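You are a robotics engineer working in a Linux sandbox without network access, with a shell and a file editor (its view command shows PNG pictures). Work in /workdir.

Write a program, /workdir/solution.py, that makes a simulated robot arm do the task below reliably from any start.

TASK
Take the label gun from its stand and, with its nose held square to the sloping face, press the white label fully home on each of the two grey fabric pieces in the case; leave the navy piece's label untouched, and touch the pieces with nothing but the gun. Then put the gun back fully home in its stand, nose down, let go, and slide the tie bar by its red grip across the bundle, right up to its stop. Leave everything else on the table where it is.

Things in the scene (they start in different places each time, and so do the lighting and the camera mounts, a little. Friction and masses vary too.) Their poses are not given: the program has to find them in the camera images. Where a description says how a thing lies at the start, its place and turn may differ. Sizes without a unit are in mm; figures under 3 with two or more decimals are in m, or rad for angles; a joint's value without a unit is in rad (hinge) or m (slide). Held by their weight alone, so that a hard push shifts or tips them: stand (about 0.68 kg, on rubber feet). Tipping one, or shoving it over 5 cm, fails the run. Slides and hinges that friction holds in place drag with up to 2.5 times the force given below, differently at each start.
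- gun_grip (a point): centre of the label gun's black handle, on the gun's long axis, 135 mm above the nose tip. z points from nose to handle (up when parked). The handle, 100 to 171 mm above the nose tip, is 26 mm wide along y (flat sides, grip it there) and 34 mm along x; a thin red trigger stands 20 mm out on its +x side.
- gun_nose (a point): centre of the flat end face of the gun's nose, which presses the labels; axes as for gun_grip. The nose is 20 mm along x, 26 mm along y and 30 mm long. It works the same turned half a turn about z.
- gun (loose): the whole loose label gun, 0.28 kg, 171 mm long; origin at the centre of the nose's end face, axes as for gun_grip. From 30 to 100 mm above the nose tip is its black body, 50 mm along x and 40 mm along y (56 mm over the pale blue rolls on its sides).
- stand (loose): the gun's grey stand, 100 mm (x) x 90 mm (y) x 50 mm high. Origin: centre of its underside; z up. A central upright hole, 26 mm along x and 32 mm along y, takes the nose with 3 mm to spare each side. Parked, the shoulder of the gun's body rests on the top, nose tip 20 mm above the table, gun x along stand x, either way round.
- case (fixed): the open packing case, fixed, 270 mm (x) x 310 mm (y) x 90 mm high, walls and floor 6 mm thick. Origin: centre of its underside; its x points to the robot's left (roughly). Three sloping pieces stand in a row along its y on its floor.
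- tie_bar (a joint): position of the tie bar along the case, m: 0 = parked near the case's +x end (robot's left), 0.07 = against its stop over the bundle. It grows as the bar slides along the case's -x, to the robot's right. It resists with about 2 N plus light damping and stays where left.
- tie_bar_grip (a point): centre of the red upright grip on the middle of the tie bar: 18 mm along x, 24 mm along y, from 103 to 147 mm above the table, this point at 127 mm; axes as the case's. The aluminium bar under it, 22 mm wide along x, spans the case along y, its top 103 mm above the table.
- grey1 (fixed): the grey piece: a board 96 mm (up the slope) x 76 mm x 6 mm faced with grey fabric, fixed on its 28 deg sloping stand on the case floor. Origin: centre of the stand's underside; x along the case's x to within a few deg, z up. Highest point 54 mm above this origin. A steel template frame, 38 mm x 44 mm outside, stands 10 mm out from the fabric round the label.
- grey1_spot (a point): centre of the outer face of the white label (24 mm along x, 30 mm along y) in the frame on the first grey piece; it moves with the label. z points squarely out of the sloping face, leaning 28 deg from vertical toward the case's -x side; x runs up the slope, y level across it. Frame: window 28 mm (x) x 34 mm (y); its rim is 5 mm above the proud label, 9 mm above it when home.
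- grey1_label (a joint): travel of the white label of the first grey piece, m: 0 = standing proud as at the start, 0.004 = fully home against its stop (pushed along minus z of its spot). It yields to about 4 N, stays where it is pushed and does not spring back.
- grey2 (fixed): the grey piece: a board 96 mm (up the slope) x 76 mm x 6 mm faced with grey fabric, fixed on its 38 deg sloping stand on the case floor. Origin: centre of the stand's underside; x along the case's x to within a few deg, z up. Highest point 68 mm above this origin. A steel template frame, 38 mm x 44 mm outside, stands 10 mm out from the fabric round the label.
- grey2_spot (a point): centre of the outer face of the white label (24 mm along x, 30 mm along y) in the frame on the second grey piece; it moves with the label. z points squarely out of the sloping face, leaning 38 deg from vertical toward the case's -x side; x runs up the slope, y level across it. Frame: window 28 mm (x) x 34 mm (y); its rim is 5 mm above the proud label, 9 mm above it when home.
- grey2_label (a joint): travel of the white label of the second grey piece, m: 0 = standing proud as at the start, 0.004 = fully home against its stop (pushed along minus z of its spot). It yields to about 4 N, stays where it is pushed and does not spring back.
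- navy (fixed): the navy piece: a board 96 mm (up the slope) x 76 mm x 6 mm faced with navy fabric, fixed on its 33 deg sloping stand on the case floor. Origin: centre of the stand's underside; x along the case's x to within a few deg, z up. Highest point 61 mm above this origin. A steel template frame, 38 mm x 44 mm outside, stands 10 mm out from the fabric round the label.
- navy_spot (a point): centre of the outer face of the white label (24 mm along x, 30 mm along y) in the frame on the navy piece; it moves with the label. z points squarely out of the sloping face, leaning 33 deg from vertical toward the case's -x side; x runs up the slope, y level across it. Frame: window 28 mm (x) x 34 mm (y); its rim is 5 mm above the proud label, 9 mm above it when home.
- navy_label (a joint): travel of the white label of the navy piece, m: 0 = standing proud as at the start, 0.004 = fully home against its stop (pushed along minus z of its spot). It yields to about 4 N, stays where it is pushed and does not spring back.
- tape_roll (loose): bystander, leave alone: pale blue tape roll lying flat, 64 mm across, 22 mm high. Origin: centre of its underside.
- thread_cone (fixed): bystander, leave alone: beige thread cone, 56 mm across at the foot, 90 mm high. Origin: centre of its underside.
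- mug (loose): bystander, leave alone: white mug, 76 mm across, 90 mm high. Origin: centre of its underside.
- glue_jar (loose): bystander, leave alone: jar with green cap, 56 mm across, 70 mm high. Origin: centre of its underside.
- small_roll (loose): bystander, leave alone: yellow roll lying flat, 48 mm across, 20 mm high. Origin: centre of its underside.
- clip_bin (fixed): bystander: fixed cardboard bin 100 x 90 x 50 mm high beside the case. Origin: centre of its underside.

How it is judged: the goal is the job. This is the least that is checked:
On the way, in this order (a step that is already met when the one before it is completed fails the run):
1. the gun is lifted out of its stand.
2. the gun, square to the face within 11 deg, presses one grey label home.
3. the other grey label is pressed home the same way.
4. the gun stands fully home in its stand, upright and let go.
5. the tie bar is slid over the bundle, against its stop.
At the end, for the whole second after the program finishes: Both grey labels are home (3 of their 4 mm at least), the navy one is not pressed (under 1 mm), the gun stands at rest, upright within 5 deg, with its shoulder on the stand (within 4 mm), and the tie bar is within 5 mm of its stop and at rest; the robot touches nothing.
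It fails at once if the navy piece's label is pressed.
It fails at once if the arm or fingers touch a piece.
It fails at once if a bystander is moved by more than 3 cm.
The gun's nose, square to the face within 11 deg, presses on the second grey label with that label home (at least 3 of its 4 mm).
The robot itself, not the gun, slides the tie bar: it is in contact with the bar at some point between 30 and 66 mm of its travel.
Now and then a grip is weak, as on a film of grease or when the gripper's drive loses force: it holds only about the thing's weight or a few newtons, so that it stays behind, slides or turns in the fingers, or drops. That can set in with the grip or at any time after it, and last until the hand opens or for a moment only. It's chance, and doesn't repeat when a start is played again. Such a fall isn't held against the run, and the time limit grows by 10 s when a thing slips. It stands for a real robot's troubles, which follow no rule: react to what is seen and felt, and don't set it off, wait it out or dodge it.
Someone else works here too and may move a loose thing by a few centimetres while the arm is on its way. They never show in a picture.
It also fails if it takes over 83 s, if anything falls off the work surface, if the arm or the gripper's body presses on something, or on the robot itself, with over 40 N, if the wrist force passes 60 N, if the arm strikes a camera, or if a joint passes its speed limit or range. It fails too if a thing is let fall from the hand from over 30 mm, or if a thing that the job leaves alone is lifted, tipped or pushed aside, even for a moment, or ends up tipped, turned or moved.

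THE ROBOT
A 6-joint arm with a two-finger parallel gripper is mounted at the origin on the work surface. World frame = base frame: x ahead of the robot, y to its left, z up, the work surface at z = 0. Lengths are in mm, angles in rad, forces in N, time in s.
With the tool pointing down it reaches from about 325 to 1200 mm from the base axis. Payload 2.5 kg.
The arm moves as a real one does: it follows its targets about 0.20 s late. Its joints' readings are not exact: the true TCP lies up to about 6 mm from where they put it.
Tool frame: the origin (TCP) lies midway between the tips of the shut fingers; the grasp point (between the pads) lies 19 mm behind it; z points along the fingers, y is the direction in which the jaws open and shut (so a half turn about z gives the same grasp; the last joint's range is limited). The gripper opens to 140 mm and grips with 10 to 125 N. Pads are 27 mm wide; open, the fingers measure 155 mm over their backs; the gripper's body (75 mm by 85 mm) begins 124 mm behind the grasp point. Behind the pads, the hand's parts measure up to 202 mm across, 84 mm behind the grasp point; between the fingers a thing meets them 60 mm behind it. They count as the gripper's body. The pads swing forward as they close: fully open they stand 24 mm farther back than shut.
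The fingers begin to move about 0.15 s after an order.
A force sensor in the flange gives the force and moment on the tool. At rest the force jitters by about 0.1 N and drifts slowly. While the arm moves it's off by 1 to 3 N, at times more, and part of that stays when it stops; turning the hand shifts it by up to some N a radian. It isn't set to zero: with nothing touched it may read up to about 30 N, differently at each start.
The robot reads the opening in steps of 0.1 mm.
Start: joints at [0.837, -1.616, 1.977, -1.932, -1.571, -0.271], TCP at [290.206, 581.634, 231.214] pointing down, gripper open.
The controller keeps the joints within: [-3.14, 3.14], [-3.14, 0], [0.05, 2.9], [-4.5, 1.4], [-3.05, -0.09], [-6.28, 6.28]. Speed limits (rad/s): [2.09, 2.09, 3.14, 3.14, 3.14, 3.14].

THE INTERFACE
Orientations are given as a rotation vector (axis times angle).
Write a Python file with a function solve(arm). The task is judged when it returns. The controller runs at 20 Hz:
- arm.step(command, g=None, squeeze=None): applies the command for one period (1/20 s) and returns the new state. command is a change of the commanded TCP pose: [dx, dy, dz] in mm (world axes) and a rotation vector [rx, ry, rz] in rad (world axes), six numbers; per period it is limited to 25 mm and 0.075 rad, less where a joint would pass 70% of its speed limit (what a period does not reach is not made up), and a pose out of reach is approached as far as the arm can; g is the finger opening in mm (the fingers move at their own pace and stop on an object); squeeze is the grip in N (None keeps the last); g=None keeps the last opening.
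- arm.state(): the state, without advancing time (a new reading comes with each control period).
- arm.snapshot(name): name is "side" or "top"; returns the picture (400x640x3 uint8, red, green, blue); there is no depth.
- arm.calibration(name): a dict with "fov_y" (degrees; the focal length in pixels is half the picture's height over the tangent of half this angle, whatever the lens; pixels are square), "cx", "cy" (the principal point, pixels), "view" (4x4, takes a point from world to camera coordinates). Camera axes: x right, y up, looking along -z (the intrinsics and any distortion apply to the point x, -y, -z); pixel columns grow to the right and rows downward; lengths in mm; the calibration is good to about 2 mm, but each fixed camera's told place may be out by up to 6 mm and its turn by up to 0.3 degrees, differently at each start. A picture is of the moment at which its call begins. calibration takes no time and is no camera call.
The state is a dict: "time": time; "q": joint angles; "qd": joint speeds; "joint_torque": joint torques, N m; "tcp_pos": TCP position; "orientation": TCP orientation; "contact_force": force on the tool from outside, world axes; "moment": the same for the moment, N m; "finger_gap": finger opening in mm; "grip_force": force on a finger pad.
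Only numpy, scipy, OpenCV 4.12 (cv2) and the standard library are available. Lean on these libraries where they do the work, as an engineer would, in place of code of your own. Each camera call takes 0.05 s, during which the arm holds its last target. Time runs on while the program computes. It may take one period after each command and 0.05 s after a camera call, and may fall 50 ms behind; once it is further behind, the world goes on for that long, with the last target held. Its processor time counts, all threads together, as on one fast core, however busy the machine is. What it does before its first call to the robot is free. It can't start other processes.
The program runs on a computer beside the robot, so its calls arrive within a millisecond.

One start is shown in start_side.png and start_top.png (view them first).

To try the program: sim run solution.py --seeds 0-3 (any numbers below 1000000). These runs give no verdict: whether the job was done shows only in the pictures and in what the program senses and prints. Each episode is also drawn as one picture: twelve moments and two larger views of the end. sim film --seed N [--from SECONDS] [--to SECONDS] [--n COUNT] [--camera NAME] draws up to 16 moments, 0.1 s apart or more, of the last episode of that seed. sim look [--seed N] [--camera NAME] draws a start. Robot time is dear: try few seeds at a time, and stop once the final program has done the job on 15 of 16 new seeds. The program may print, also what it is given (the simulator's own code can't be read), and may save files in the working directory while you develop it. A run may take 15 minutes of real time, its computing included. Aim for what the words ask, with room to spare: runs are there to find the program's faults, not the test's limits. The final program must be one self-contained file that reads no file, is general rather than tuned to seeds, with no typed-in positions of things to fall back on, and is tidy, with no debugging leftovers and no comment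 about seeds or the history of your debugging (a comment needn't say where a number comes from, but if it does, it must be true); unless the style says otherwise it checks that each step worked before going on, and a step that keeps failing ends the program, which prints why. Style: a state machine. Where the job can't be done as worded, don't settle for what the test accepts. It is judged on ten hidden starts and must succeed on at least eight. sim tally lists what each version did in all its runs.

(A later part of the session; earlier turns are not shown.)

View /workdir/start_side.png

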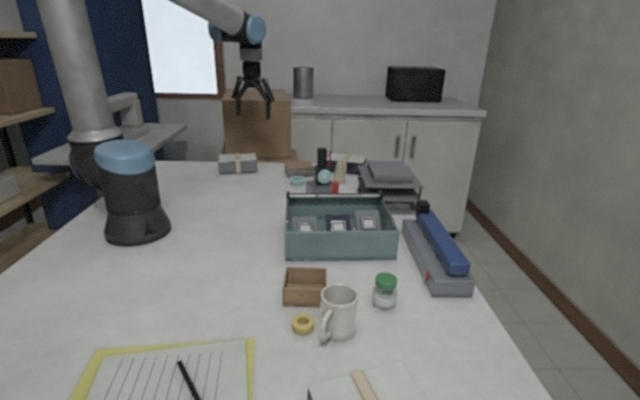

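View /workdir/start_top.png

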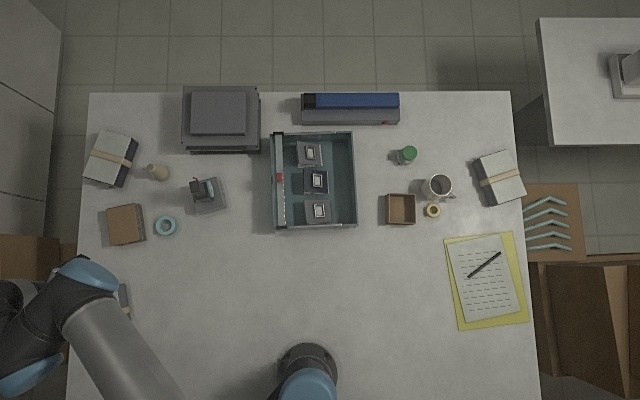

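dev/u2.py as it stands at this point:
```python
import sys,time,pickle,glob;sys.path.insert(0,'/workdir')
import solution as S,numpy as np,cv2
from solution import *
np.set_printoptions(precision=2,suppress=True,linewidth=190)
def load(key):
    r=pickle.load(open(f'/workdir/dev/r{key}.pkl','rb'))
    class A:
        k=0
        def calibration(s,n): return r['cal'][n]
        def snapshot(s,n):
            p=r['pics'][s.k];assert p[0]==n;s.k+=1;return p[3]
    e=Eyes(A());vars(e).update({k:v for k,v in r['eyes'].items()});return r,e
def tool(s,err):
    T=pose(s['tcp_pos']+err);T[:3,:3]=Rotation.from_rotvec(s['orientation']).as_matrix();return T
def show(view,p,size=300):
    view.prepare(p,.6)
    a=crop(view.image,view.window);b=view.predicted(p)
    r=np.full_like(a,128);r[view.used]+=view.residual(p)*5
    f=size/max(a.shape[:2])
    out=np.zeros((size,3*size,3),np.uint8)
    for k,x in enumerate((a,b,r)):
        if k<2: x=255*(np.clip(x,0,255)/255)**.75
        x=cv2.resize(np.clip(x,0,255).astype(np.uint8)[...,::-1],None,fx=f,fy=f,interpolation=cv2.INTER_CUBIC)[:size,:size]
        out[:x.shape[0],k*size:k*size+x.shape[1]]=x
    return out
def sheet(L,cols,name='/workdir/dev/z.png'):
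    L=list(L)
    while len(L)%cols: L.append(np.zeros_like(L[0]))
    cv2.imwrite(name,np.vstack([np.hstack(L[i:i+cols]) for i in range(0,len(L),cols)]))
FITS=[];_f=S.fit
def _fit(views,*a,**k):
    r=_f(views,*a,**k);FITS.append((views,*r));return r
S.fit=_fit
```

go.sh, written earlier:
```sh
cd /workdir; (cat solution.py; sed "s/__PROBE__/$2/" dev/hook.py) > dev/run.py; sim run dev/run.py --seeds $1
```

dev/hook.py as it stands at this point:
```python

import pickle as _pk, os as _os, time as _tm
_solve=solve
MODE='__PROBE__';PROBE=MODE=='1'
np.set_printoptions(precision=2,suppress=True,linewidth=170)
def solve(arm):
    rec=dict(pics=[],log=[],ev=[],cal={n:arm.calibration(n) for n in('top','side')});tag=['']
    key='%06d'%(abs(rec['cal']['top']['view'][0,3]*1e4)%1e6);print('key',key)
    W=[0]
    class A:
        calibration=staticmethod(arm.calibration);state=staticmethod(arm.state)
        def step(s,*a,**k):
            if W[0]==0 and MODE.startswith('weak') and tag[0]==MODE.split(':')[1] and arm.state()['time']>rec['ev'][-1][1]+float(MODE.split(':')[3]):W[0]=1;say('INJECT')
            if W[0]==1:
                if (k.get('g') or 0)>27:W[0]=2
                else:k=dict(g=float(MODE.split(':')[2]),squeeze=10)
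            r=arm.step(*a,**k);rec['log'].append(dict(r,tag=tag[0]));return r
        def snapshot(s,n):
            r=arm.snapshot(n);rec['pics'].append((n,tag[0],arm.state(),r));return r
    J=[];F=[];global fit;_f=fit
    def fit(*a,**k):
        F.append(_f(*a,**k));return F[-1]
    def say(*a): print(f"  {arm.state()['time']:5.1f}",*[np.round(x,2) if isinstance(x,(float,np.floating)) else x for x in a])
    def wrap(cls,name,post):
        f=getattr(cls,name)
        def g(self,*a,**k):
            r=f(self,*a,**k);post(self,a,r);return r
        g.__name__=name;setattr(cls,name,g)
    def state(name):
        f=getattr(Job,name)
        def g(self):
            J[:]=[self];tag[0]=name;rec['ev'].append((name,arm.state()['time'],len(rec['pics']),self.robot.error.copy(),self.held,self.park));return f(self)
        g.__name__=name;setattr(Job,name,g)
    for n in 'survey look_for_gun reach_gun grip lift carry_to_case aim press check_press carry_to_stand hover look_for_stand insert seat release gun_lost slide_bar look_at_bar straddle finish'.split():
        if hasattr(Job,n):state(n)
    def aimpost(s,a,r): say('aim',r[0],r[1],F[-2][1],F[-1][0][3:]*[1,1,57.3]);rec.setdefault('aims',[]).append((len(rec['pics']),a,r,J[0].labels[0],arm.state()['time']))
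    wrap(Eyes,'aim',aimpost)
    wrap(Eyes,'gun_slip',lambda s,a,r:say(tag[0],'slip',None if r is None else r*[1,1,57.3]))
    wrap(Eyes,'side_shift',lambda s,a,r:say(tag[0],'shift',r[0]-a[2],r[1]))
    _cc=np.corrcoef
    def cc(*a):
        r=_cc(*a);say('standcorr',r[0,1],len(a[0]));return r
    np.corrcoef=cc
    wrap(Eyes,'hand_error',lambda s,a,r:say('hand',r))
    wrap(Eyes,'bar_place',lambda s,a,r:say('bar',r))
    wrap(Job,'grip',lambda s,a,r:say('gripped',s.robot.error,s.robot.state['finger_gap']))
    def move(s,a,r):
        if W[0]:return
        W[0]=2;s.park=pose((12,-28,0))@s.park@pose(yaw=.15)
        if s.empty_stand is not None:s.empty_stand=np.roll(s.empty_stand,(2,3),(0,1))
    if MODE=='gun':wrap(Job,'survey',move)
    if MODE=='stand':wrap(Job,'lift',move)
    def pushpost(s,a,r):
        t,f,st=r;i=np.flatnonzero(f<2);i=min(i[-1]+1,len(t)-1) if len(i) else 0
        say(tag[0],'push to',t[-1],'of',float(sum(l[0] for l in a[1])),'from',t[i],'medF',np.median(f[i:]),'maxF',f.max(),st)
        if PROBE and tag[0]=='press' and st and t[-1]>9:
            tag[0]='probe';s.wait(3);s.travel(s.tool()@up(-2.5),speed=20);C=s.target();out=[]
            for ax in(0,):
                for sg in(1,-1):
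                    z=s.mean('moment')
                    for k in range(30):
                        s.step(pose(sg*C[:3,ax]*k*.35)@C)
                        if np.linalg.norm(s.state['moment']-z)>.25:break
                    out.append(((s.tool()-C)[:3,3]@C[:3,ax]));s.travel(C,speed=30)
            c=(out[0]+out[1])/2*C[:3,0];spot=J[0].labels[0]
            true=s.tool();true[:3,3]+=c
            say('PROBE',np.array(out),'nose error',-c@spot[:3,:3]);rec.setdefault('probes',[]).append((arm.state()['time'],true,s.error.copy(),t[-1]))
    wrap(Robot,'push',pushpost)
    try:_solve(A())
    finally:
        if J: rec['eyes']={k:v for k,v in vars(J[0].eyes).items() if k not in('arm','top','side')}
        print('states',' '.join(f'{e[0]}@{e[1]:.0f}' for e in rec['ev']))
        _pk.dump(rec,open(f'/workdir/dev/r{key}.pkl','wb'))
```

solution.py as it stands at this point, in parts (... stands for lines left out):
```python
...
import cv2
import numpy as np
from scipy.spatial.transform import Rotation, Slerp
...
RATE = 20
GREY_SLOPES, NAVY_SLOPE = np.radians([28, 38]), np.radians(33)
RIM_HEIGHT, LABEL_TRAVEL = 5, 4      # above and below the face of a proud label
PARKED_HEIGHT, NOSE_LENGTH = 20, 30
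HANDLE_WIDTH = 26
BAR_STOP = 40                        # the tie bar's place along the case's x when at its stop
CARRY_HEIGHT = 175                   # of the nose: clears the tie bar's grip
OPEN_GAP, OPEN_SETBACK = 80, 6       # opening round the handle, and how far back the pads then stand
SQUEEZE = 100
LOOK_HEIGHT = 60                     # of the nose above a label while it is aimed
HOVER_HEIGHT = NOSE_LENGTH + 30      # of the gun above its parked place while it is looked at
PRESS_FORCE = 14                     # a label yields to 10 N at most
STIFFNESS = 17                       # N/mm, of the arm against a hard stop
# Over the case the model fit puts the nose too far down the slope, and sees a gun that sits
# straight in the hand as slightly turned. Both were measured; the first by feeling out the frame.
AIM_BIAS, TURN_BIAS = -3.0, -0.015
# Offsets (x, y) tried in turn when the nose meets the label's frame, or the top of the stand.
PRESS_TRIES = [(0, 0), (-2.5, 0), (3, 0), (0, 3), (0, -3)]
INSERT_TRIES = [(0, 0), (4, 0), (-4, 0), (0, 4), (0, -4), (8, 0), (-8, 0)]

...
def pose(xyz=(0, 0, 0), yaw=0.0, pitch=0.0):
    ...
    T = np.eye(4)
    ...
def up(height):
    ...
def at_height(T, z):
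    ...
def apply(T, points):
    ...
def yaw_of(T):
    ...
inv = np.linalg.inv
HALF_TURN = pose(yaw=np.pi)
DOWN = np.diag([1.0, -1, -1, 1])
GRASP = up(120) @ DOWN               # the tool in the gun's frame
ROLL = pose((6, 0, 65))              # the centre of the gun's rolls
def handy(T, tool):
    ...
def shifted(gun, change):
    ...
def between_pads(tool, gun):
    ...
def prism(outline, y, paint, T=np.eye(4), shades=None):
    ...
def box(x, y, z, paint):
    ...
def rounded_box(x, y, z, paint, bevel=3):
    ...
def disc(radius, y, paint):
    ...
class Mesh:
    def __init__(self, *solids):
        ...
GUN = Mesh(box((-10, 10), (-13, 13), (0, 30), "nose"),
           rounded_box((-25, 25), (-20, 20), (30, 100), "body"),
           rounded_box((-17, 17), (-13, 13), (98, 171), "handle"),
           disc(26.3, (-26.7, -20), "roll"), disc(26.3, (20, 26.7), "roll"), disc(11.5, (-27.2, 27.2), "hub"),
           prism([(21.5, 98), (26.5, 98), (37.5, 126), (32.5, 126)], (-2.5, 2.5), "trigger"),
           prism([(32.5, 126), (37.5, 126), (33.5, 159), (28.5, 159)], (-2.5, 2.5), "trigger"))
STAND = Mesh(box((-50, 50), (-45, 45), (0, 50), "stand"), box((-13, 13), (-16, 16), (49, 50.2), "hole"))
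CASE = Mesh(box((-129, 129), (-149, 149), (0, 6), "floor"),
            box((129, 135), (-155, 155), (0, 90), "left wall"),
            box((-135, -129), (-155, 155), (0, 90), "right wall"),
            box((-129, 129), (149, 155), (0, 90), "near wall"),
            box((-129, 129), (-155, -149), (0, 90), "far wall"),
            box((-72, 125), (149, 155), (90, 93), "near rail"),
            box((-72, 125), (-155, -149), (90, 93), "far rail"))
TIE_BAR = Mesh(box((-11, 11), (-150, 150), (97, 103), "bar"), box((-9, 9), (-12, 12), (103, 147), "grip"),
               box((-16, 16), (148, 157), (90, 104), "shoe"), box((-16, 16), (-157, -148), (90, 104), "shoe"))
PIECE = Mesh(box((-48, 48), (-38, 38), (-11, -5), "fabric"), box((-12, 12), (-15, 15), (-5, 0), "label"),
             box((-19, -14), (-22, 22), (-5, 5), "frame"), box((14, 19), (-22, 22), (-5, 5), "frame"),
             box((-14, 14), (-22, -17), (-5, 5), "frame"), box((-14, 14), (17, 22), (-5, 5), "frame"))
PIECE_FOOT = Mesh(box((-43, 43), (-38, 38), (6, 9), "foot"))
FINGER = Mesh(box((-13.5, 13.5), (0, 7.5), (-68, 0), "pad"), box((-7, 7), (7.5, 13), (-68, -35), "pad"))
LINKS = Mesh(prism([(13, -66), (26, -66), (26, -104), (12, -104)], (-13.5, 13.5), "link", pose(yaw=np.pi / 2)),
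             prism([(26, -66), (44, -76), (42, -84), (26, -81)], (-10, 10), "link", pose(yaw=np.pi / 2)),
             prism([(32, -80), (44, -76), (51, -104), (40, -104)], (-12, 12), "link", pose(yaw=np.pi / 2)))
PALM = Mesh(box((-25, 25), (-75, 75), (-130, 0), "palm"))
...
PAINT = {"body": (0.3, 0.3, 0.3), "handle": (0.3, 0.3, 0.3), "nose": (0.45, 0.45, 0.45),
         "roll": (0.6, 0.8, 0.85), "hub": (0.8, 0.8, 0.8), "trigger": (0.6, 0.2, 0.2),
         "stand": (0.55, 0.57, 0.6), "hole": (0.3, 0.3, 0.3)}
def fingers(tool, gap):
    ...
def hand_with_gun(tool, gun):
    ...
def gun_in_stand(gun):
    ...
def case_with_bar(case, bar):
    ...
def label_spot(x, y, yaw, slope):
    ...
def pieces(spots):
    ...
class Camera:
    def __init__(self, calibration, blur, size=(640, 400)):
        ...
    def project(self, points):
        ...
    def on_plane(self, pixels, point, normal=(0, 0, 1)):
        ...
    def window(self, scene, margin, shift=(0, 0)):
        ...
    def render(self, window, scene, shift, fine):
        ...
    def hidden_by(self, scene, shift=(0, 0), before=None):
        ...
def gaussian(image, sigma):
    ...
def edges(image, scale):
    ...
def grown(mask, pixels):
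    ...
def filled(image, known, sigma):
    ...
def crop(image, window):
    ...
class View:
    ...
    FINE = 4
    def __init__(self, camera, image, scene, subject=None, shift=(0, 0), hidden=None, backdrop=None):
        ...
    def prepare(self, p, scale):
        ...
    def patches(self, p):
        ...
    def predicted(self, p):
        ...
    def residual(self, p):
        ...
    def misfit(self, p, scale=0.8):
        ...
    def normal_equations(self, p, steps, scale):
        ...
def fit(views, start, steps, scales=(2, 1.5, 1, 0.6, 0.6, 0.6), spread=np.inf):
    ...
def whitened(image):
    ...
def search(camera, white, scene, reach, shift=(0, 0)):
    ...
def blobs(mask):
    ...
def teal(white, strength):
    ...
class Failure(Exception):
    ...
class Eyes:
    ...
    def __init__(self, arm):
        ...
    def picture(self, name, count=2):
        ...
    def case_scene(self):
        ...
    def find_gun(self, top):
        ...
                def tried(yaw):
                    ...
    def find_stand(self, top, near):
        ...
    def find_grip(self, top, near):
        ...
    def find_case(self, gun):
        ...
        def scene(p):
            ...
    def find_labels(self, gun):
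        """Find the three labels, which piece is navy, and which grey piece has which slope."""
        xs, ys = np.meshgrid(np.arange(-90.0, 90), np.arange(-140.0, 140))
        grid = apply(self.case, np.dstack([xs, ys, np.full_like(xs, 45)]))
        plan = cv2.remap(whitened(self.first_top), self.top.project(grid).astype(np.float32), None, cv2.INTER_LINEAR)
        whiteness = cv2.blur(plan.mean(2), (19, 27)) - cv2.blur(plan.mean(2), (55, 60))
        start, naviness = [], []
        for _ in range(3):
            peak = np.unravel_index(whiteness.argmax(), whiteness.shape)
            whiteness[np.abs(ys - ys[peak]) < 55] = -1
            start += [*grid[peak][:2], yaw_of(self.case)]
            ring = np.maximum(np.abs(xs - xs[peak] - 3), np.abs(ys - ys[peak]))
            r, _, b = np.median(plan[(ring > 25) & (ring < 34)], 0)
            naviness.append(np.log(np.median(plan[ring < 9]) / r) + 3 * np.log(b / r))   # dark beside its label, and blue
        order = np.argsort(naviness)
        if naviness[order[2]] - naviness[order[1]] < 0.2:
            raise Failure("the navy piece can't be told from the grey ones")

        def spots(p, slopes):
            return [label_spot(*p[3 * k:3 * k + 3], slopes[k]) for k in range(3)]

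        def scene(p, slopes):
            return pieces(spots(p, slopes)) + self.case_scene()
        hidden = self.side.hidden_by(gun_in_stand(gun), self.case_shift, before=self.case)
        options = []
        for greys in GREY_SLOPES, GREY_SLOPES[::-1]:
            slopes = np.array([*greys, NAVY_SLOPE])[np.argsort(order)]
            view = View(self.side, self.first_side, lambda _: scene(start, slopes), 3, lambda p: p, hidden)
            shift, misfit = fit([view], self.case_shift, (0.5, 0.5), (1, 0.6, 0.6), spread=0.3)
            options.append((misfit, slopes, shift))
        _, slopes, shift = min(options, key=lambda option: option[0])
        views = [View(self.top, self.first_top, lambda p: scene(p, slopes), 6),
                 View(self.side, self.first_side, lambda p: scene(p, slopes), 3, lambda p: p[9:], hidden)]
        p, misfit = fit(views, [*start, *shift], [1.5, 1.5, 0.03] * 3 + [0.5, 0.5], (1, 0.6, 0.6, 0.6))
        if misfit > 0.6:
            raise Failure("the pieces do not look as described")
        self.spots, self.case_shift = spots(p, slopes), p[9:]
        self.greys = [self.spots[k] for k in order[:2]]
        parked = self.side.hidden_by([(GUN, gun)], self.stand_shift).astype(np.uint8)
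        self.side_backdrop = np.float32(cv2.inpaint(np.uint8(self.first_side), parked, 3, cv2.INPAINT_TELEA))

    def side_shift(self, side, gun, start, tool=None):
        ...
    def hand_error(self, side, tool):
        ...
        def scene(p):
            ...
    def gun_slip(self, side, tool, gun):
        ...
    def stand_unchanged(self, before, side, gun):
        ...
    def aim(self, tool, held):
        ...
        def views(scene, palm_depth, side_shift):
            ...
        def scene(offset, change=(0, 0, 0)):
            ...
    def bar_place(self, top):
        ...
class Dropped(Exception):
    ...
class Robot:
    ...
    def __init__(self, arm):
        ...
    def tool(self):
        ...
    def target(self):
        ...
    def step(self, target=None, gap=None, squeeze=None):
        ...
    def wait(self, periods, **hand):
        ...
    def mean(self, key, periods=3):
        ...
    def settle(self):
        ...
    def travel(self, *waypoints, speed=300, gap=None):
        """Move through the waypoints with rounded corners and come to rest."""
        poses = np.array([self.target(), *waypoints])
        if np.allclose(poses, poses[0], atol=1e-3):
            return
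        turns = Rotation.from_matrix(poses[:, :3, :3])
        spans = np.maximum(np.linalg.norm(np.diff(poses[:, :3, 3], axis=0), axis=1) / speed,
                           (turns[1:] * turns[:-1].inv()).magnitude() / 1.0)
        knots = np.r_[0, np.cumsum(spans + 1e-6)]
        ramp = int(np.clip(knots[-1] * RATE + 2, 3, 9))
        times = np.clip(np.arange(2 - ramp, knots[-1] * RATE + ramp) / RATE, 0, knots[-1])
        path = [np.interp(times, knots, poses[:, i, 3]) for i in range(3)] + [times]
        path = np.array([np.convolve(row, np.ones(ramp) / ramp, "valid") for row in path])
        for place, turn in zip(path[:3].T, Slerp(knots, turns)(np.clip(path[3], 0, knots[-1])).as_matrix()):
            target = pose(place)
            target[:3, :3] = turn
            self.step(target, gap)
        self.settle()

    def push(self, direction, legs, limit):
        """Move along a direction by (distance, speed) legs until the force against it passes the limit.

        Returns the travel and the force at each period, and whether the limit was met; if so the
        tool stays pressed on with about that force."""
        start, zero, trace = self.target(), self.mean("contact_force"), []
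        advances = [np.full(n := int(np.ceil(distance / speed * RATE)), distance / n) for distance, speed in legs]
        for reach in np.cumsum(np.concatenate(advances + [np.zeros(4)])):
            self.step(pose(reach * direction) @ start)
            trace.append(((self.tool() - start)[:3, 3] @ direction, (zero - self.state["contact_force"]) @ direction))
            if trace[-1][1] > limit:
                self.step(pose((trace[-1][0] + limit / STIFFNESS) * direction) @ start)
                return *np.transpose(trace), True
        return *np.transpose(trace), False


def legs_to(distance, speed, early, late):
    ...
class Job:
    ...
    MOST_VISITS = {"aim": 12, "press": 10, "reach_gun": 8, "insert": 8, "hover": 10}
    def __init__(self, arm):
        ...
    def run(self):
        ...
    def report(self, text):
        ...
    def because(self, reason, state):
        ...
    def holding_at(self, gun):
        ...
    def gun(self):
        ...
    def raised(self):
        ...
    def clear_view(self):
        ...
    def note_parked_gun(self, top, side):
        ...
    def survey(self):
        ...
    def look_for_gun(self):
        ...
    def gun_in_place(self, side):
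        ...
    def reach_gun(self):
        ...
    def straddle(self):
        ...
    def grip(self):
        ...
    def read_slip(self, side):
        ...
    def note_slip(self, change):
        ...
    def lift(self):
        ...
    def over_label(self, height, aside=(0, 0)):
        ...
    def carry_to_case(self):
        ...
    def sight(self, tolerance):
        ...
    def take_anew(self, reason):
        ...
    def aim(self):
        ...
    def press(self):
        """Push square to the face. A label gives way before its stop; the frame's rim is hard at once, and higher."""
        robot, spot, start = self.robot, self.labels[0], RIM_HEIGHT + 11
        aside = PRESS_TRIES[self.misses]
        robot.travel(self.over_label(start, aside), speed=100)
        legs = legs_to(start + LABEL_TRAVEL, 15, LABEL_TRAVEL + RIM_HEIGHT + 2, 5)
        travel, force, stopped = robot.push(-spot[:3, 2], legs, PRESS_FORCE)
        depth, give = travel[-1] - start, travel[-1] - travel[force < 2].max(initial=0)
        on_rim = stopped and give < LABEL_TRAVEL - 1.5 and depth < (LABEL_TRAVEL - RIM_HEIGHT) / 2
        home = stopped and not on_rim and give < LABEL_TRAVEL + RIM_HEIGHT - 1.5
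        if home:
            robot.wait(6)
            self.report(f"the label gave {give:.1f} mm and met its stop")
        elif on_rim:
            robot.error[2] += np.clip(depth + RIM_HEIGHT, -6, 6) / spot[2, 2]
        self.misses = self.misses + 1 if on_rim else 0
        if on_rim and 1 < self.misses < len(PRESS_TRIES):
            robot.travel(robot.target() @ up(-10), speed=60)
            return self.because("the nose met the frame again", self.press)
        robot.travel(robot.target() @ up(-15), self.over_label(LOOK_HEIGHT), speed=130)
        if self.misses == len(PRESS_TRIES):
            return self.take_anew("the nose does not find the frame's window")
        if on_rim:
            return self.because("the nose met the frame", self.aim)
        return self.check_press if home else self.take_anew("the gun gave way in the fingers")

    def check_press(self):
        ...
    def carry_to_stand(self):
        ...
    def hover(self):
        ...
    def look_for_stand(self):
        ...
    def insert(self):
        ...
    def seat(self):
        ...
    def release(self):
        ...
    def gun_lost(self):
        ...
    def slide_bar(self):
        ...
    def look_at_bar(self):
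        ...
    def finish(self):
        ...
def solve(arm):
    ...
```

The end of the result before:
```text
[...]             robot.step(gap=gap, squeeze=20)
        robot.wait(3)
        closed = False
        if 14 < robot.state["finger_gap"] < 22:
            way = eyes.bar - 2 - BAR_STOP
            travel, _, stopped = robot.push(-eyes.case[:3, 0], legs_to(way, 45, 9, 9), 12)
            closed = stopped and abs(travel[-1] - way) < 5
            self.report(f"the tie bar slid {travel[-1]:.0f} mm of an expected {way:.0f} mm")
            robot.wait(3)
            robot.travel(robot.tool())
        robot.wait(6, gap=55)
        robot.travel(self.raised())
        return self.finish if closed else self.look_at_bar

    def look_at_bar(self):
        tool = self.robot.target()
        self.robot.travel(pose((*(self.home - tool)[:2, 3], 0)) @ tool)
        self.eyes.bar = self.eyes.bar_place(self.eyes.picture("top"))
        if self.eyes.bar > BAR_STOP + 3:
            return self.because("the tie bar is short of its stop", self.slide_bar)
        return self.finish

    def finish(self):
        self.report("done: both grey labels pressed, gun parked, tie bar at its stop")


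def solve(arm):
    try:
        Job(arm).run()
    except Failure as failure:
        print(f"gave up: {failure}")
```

```bash
cd /workdir; python3 - <<'E'
s=open('solution.py').read()
def rep(a,b):
    global s
    assert s.count(a)==1,(s.count(a),a);s=s.replace(a,b)
rep('''        home = stopped and not on_rim and give < LABEL_TRAVEL + RIM_HEIGHT - 1.5
''','''        if stopped and not on_rim and give < LABEL_TRAVEL - 0.4:
            # The label is either stiff or was pressed before: a harder push tells which.
            more, _, stopped = robot.push(-spot[:3, 2], [(LABEL_TRAVEL + 2, 4)], 7)
            depth, give = depth + more[-1] + PRESS_FORCE / STIFFNESS, give + more[-1]
        home = stopped and not on_rim and depth > LABEL_TRAVEL - 2.5 and give < LABEL_TRAVEL + RIM_HEIGHT - 1.5
''')
rep("depth + more[-1] + PRESS_FORCE / STIFFNESS, give","depth + more[-1], give")
rep("   # dark beside its label, and blue\n","\n")
rep("            naviness.append(","            # Navy fabric is dark beside its own label, and blue.\n            naviness.append(")
rep(".magnitude() / 1.0)",".magnitude() / TURN_SPEED)")
rep("RATE = 20\n","RATE = 20                            # control periods a second\nTURN_SPEED = 1.0                     # rad/s\n")
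rep('''        advances = [np.full(n := int(np.ceil(distance / speed * RATE)), distance / n) for distance, speed in legs]
        for reach in np.cumsum(np.concatenate(advances + [np.zeros(4)])):
''','''        advances = []
        for distance, speed in legs:
            periods = int(np.ceil(distance / speed * RATE))
            advances += [distance / periods] * periods
        for reach in np.cumsum(advances + [0] * 4):   # the last few periods let the arm catch up
''')
rep("# Over the case the model fit","# Over the case the model fit")
open('solution.py','w').write(s)
E
awk 'length>120' solution.py; sim run solution.py --seeds 100-107 | grep -v drawn
```

```text
seed 100: ran (56.31 s, 5.76 s of it while the program computed)
  peaks (forces smoothed over 0.04 s; joint_speed as a share of its limit): {'wrist_N': 21.62, 'joint_speed': 0.34}
  printed:
    21.3 s: the label gave 4.3 mm and met its stop
    30.5 s: the label gave 4.3 mm and met its stop
    49.9 s: the tie bar slid 49 mm of an expected 55 mm
    54.9 s: done: both grey labels pressed, gun parked, tie bar at its stop
seed 101: ran (75.65 s, 6.65 s of it while the program computed)
  peaks (forces smoothed over 0.04 s; joint_speed as a share of its limit): {'wrist_N': 22.82, 'joint_speed': 0.54}
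  printed:
    17.8 s: the nose met the frame
    17.8 s: the gun has slipped in the fingers
    43.3 s: the label gave 4.5 mm and met its stop
    53.0 s: the label gave 4.4 mm and met its stop
    72.4 s: the tie bar slid 61 mm of an expected 63 mm
    74.3 s: done: both grey labels pressed, gun parked, tie bar at its stop
seed 102: ran (50.15 s, 4.5 s of it while the program computed)
  peaks (forces smoothed over 0.04 s; joint_speed as a share of its limit): {'wrist_N': 23.2, 'joint_speed': 0.54}
  printed:
    18.8 s: the label gave 4.4 mm and met its stop
    27.9 s: the label gave 4.6 mm and met its stop
    46.9 s: the tie bar slid 56 mm of an expected 59 mm
    48.9 s: done: both grey labels pressed, gun parked, tie bar at its stop
seed 103: ran (57.8 s, 5.5 s of it while the program computed)
  peaks (forces smoothed over 0.04 s; joint_speed as a share of its limit): {'wrist_N': 21.62, 'joint_speed': 0.34}
  printed:
    20.9 s: the label gave 4.5 mm and met its stop
    29.6 s: the label gave 4.5 mm and met its stop
    51.2 s: the tie bar slid 61 mm of an expected 56 mm
    56.4 s: done: both grey labels pressed, gun parked, tie bar at its stop
seed 104: ran (72.43 s, 6.33 s of it while the program computed)
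  peaks (forces smoothed over 0.04 s; joint_speed as a share of its limit): {'wrist_N': 20.83, 'joint_speed': 0.37}
  printed:
    21.0 s: the label gave 4.5 mm and met its stop
    25.0 s: the gun has slipped in the fingers
    49.5 s: the label gave 4.4 mm and met its stop
    69.2 s: the tie bar slid 49 mm of an expected 53 mm
    71.1 s: done: both grey labels pressed, gun parked, tie bar at its stop
seed 105: ran (74.48 s, 5.78 s of it while the program computed)
  peaks (forces smoothed over 0.04 s; joint_speed as a share of its limit): {'wrist_N': 25.75, 'joint_speed': 0.57}
  printed:
    18.8 s: the gun gave way in the fingers
    42.9 s: the label gave -0.3 mm and met its stop
    51.7 s: the label gave 4.6 mm and met its stop
    71.2 s: the tie bar slid 62 mm of an expected 61 mm
    73.2 s: done: both grey labels pressed, gun parked, tie bar at its stop
seed 106: ran (50.28 s, 4.78 s of it while the program computed)
  peaks (forces smoothed over 0.04 s; joint_speed as a share of its limit): {'wrist_N': 19.9, 'joint_speed': 0.56}
  printed:
    19.0 s: the label gave 4.6 mm and met its stop
    28.0 s: the label gave 4.4 mm and met its stop
    47.0 s: the tie bar slid 54 mm of an expected 58 mm
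    49.0 s: done: both grey labels pressed, gun parked, tie bar at its stop
seed 107: ran (69.68 s, 5.33 s of it while the program computed)
  peaks (forces smoothed over 0.04 s; joint_speed as a share of its limit): {'wrist_N': 27.06, 'joint_speed': 0.57}
  printed:
    19.2 s: the label gave 4.4 mm and met its stop
    23.2 s: the gun has slipped in the fingers
    47.2 s: the label gave 4.4 mm and met its stop
    66.4 s: the tie bar slid 60 mm of an expected 64 mm
    68.4 s: done: both grey labels pressed, gun parked, tie bar at its stop
8 run
```

```bash
cd /workdir; python3 - <<'E'
h=open('dev/hook.py').read()
h=h.replace("    def pushpost","""    if MODE=='short':
        def stop(s):raise Failure('short')
        stop.__name__='stop';Job.carry_to_stand=stop
    def pushpost""")
open('dev/hook.py','w').write(h)
E
bash dev/go.sh 104-105 short | grep -v "drawn\|shift\|states"; bash dev/go.sh 107 short | grep -v "drawn\|shift\|states"; sim tally | tail -5; ls -t pics | head -12
```

```text
seed 104: ran (42.98 s, 6.13 s of it while the program computed)
  peaks (forces smoothed over 0.04 s; joint_speed as a share of its limit): {'wrist_N': 17.46, 'joint_speed': 0.37}
  printed:
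    key 258551
        6.4 hand [-4.75  0.    1.61]
       10.7 gripped [-4.36  7.95  1.61] 24.64
       12.7 lift slip [ -1.02 -42.5    1.46]
    12.1 s: the gun stayed behind in its stand
       14.4 seat push to 16.25 of 22.21 from 16.25 medF 7.7 maxF 7.7 True
       14.7 seat slip [-0.28 -0.18  0.23]
       18.9 gripped [-4.4   7.17  1.61] 24.64
       20.9 lift slip [-0.64  1.9   0.44]
       25.1 aim [-4.87 -1.9   0.  ] 0.4 0.18 [ 1.26  0.22 -0.31]
       29.5 press push to 21.33 of 25.0 from 17.11 medF 8.09 maxF 17.03 True
    29.8 s: the label gave 4.4 mm and met its stop
       32.0 aim [ 0.28 -0.15  0.  ] 0.41 0.19 [1.33 1.13 0.06]
       34.8 aim [1.34 0.29 0.  ] 0.98 0.24 [-2.25  1.1   1.96]
       39.1 press push to 21.01 of 25.0 from 16.81 medF 6.54 maxF 15.2 True
    39.4 s: the label gave 4.4 mm and met its stop
       41.7 aim [0.1 0.9 0. ] 0.47 0.21 [ 0.5   2.92 -0.71]
    gave up: short
seed 105: ran (30.85 s, 4.7 s of it while the program computed)
  peaks (forces smoothed over 0.04 s; joint_speed as a share of its limit): {'wrist_N': 16.93, 'joint_speed': 0.5}
  printed:
    key 023474
        4.4 hand [3.55 0.   0.65]
        8.8 gripped [3.39 6.62 0.65] 24.51
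       10.3 lift slip [ 0.4   2.46 -0.71]
       14.3 aim [-0.15  1.51  0.  ] 0.5 0.22 [ 1.22  0.07 -0.92]
       18.3 press push to 19.14 of 25.0 from 14.9 medF 7.12 maxF 15.93 True
    18.6 s: the label gave 4.5 mm and met its stop
       20.8 aim [-0.09  0.78  0.  ] 0.54 0.24 [ 1.51  0.17 -0.99]
       23.1 aim [0.59 0.35 0.  ] 0.55 0.25 [-0.27  1.44 -0.94]
       27.1 press push to 19.54 of 25.0 from 15.34 medF 7.43 maxF 14.34 True
    27.4 s: the label gave 4.4 mm and met its stop
       29.6 aim [-0.12 -0.03  0.  ] 0.57 0.26 [-1.22  0.1  -0.54]
    gave up: short
2 run
seed 107: ran (32.91 s, 4.96 s of it while the program computed)
  peaks (forces smoothed over 0.04 s; joint_speed as a share of its limit): {'wrist_N': 17.66, 'joint_speed': 0.48}
  printed:
    key 315930
        4.3 hand [-4.88  0.   -6.31]
        8.6 gripped [-2.41 -8.23 -6.31] 24.13
       10.2 lift slip [ 0.09 -0.31 -1.18]
       14.5 aim [-1.48  8.16  0.  ] 0.63 0.23 [ 2.7  -5.71 -0.41]
       19.1 press push to 22.54 of 25.0 from 18.31 medF 6.43 maxF 15.26 True
    19.4 s: the label gave 4.4 mm and met its stop
       21.7 aim [-0.22 -0.13  0.  ] 0.55 0.25 [ 1.72 -4.66  0.04]
       24.5 aim [3.53 0.63 0.  ] 0.93 0.19 [-2.75 -6.26  1.79]
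       29.1 press push to 21.95 of 25.0 from 17.73 medF 8.99 maxF 16.74 True
    29.4 s: the label gave 4.4 mm and met its stop
       31.6 aim [-0.39  0.03  0.  ] 0.66 0.19 [ 1.31 -4.28 -2.76]
    gave up: short
1 run
version 10, dev/run.py: 1 runs, on seeds 13; peak wrist force 61 N, highest fall 69 mm, largest shift of a thing to be left alone 0 mm
version 11, dev/run.py: 1 runs, on seeds 13; peak wrist force 20 N, highest fall 0 mm, largest shift of a thing to be left alone 0 mm
version 12, dev/run.py: 1 runs, on seeds 9; peak wrist force 23 N, highest fall 0 mm, largest shift of a thing to be left alone 0 mm
version 13, solution.py as it stands: 8 runs, on seeds 100-107; peak wrist force 27 N, highest fall 0 mm, largest shift of a thing to be left alone 0 mm
version 14, dev/run.py: 3 runs, on seeds 104-105,107; peak wrist force 18 N, highest fall 0 mm, largest shift of a thing to be left alone 0 mm
film_48_107.png
film_47_105.png
film_47_104.png
film_45_107.png
film_45_106.png
film_45_105.png
film_45_104.png
film_45_103.png
film_45_102.png
film_45_101.png
film_45_100.png
film_37_9.png
```

```bash
cd /workdir/dev; cat > t14.py <<'E'
from u2 import *
import multiprocessing as mp
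KEYS='258551 315930 023474 050958 121186 320004 135558 398434 037876 227628 035192 311821 084809 317162 033549'.split()
def evaluate(key):
    r,e=load(key);out=[]
    park=e.find_gun(e.first_top);e.find_case(park);e.find_labels(park)
    for k,(n,a,res,sp,ta) in enumerate(r['aims']):
        if key in('398434','035192') and k==0:continue
        e.arm.k=n-4;raw=tool(r['pics'][n-1][2],np.zeros(3));T,held=a[:2];top,side=e.picture('top'),e.picture('side')
        T=T.copy();T[2,3]=raw[2,3]+[x for x in r['ev'] if x[0]=='lift' and x[1]<ta][-1][3][2];row=[]
        def views(scene,d,shift=e.case_shift,T=T):
            palm=[(PALM,T@up(-d))]
            return [View(e.top,top,scene,None,(0,0),e.top.hidden_by(palm),e.first_top),View(e.side,side,scene,None,shift,e.side.hidden_by(palm,e.case_shift),e.side_backdrop)]
        for slip in((0,0,0),(-5.5,0,.1)):
            h2=shifted(held,slip)
            def scene(o,c=(0,0,0)): h=pose(o)@T;return hand_with_gun(h,shifted(h@h2,c))
            (x,y,v),m=S.fit(views(lambda p:scene((*p[:2],0)),70,lambda p:e.case_shift+(0,p[2])),(0,0,0),(1.5,1.5,.5),(3,2,1.5,1,.6,.6,.6))
            sp=np.array([99,99,99,2,2,.3]);st=(1.5,)*5+(.03,);o=[]
            f=lambda p:scene(p[:3],p[3:]);T2=pose((x,y,0))@T
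            o.append(S.fit(views(f,104),(x,y,0,0,0,0),st,(2,1.5,1,.6,.6,.6),sp)[0])
            o.append(S.fit(views(f,104,T=T2),(x,y,0,0,0,0),st,(2,1.5,1,.6,.6,.6),sp)[0])
            o.append(S.fit(views(f,104,T=T2),(x,y,0,0,0,0),st,(1,1,1,1,1,1),sp)[0])
            g=lambda p:scene((*p[:2],0),p[3:]);sh=lambda p:e.case_shift+(0,p[2]);st2=(1.5,1.5,.5,1.5,1.5,.03)
            o.append(S.fit(views(g,104,sh,T2),(x,y,v,0,0,0),st2,(2,1.5,1,.6,.6,.6),sp)[0])
            o.append(S.fit(views(g,104,sh,T2),(x,y,v,0,0,0),st2,(1,1,1,1,1,1),sp)[0])
            o.append(S.fit(views(g,70,sh,T2),(x,y,v,0,0,0),st2,(1.5,1,1,1,.6,.6),sp)[0])
            row.append(np.array(o)[:,3:]*[1,1,57.3])
        out.append(row)
    return out
with mp.Pool(4) as P:o=np.array(sum(P.map(evaluate,KEYS),[]))
print(o[:8,0,:,2])
for v in range(o.shape[2]):
    print(v,o[:,0,v].mean(0),o[:,0,v].std(0),o[:,0,v].min(0),o[:,0,v].max(0),'slip',o[:,1,v,2].mean().round(1),o[:,1,v,2].max().round(1))
E
OMP_NUM_THREADS=1 python3 t14.py
```

View /workdir/pics/film_45_105.png

```text
[[ 0.16  0.08  0.57 -0.69  0.32 -1.27]
 [-0.08  0.11  0.45  0.23  0.4  -0.36]
 [ 2.03  2.72  2.91  2.81  0.91 -2.14]
 [-1.23 -0.78 -1.   -1.36 -0.93 -2.29]
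 [-0.22 -0.24 -0.14 -0.7  -0.48  0.36]
 [-0.01 -0.04  0.43 -1.51 -1.24  0.03]
 [ 1.71  1.71  1.32  0.74 -2.72  2.13]
 [-2.58 -2.56 -1.93 -2.74 -2.27 -0.69]]
0 [-0.02 -1.23 -0.89] [2.06 2.8  1.  ] [-6.35 -7.23 -3.13] [4.24 4.01 2.03] slip -6.0 -2.9
1 [-0.22 -1.24 -0.75] [2.24 2.65 0.99] [-6.6  -7.53 -2.75] [4.07 3.77 2.72] slip -6.1 -2.9
2 [ 0.09 -0.9  -0.7 ] [1.98 2.69 1.01] [-3.79 -7.1  -2.55] [4.47 3.93 2.91] slip -6.0 -2.6
3 [-0.31 -1.62 -0.95] [2.14 2.7  0.95] [-6.06 -7.28 -2.74] [3.42 3.55 2.81] slip -6.1 -3.0
4 [-0.13 -1.29 -0.94] [2.   2.85 0.91] [-4.85 -7.97 -2.72] [3.27 4.28 1.37] slip -5.9 -2.7
5 [ 0.11 -0.15 -1.27] [2.54 2.69 1.39] [-7.29 -6.15 -4.85] [4.4  4.16 2.17] slip -5.7 -2.2
```

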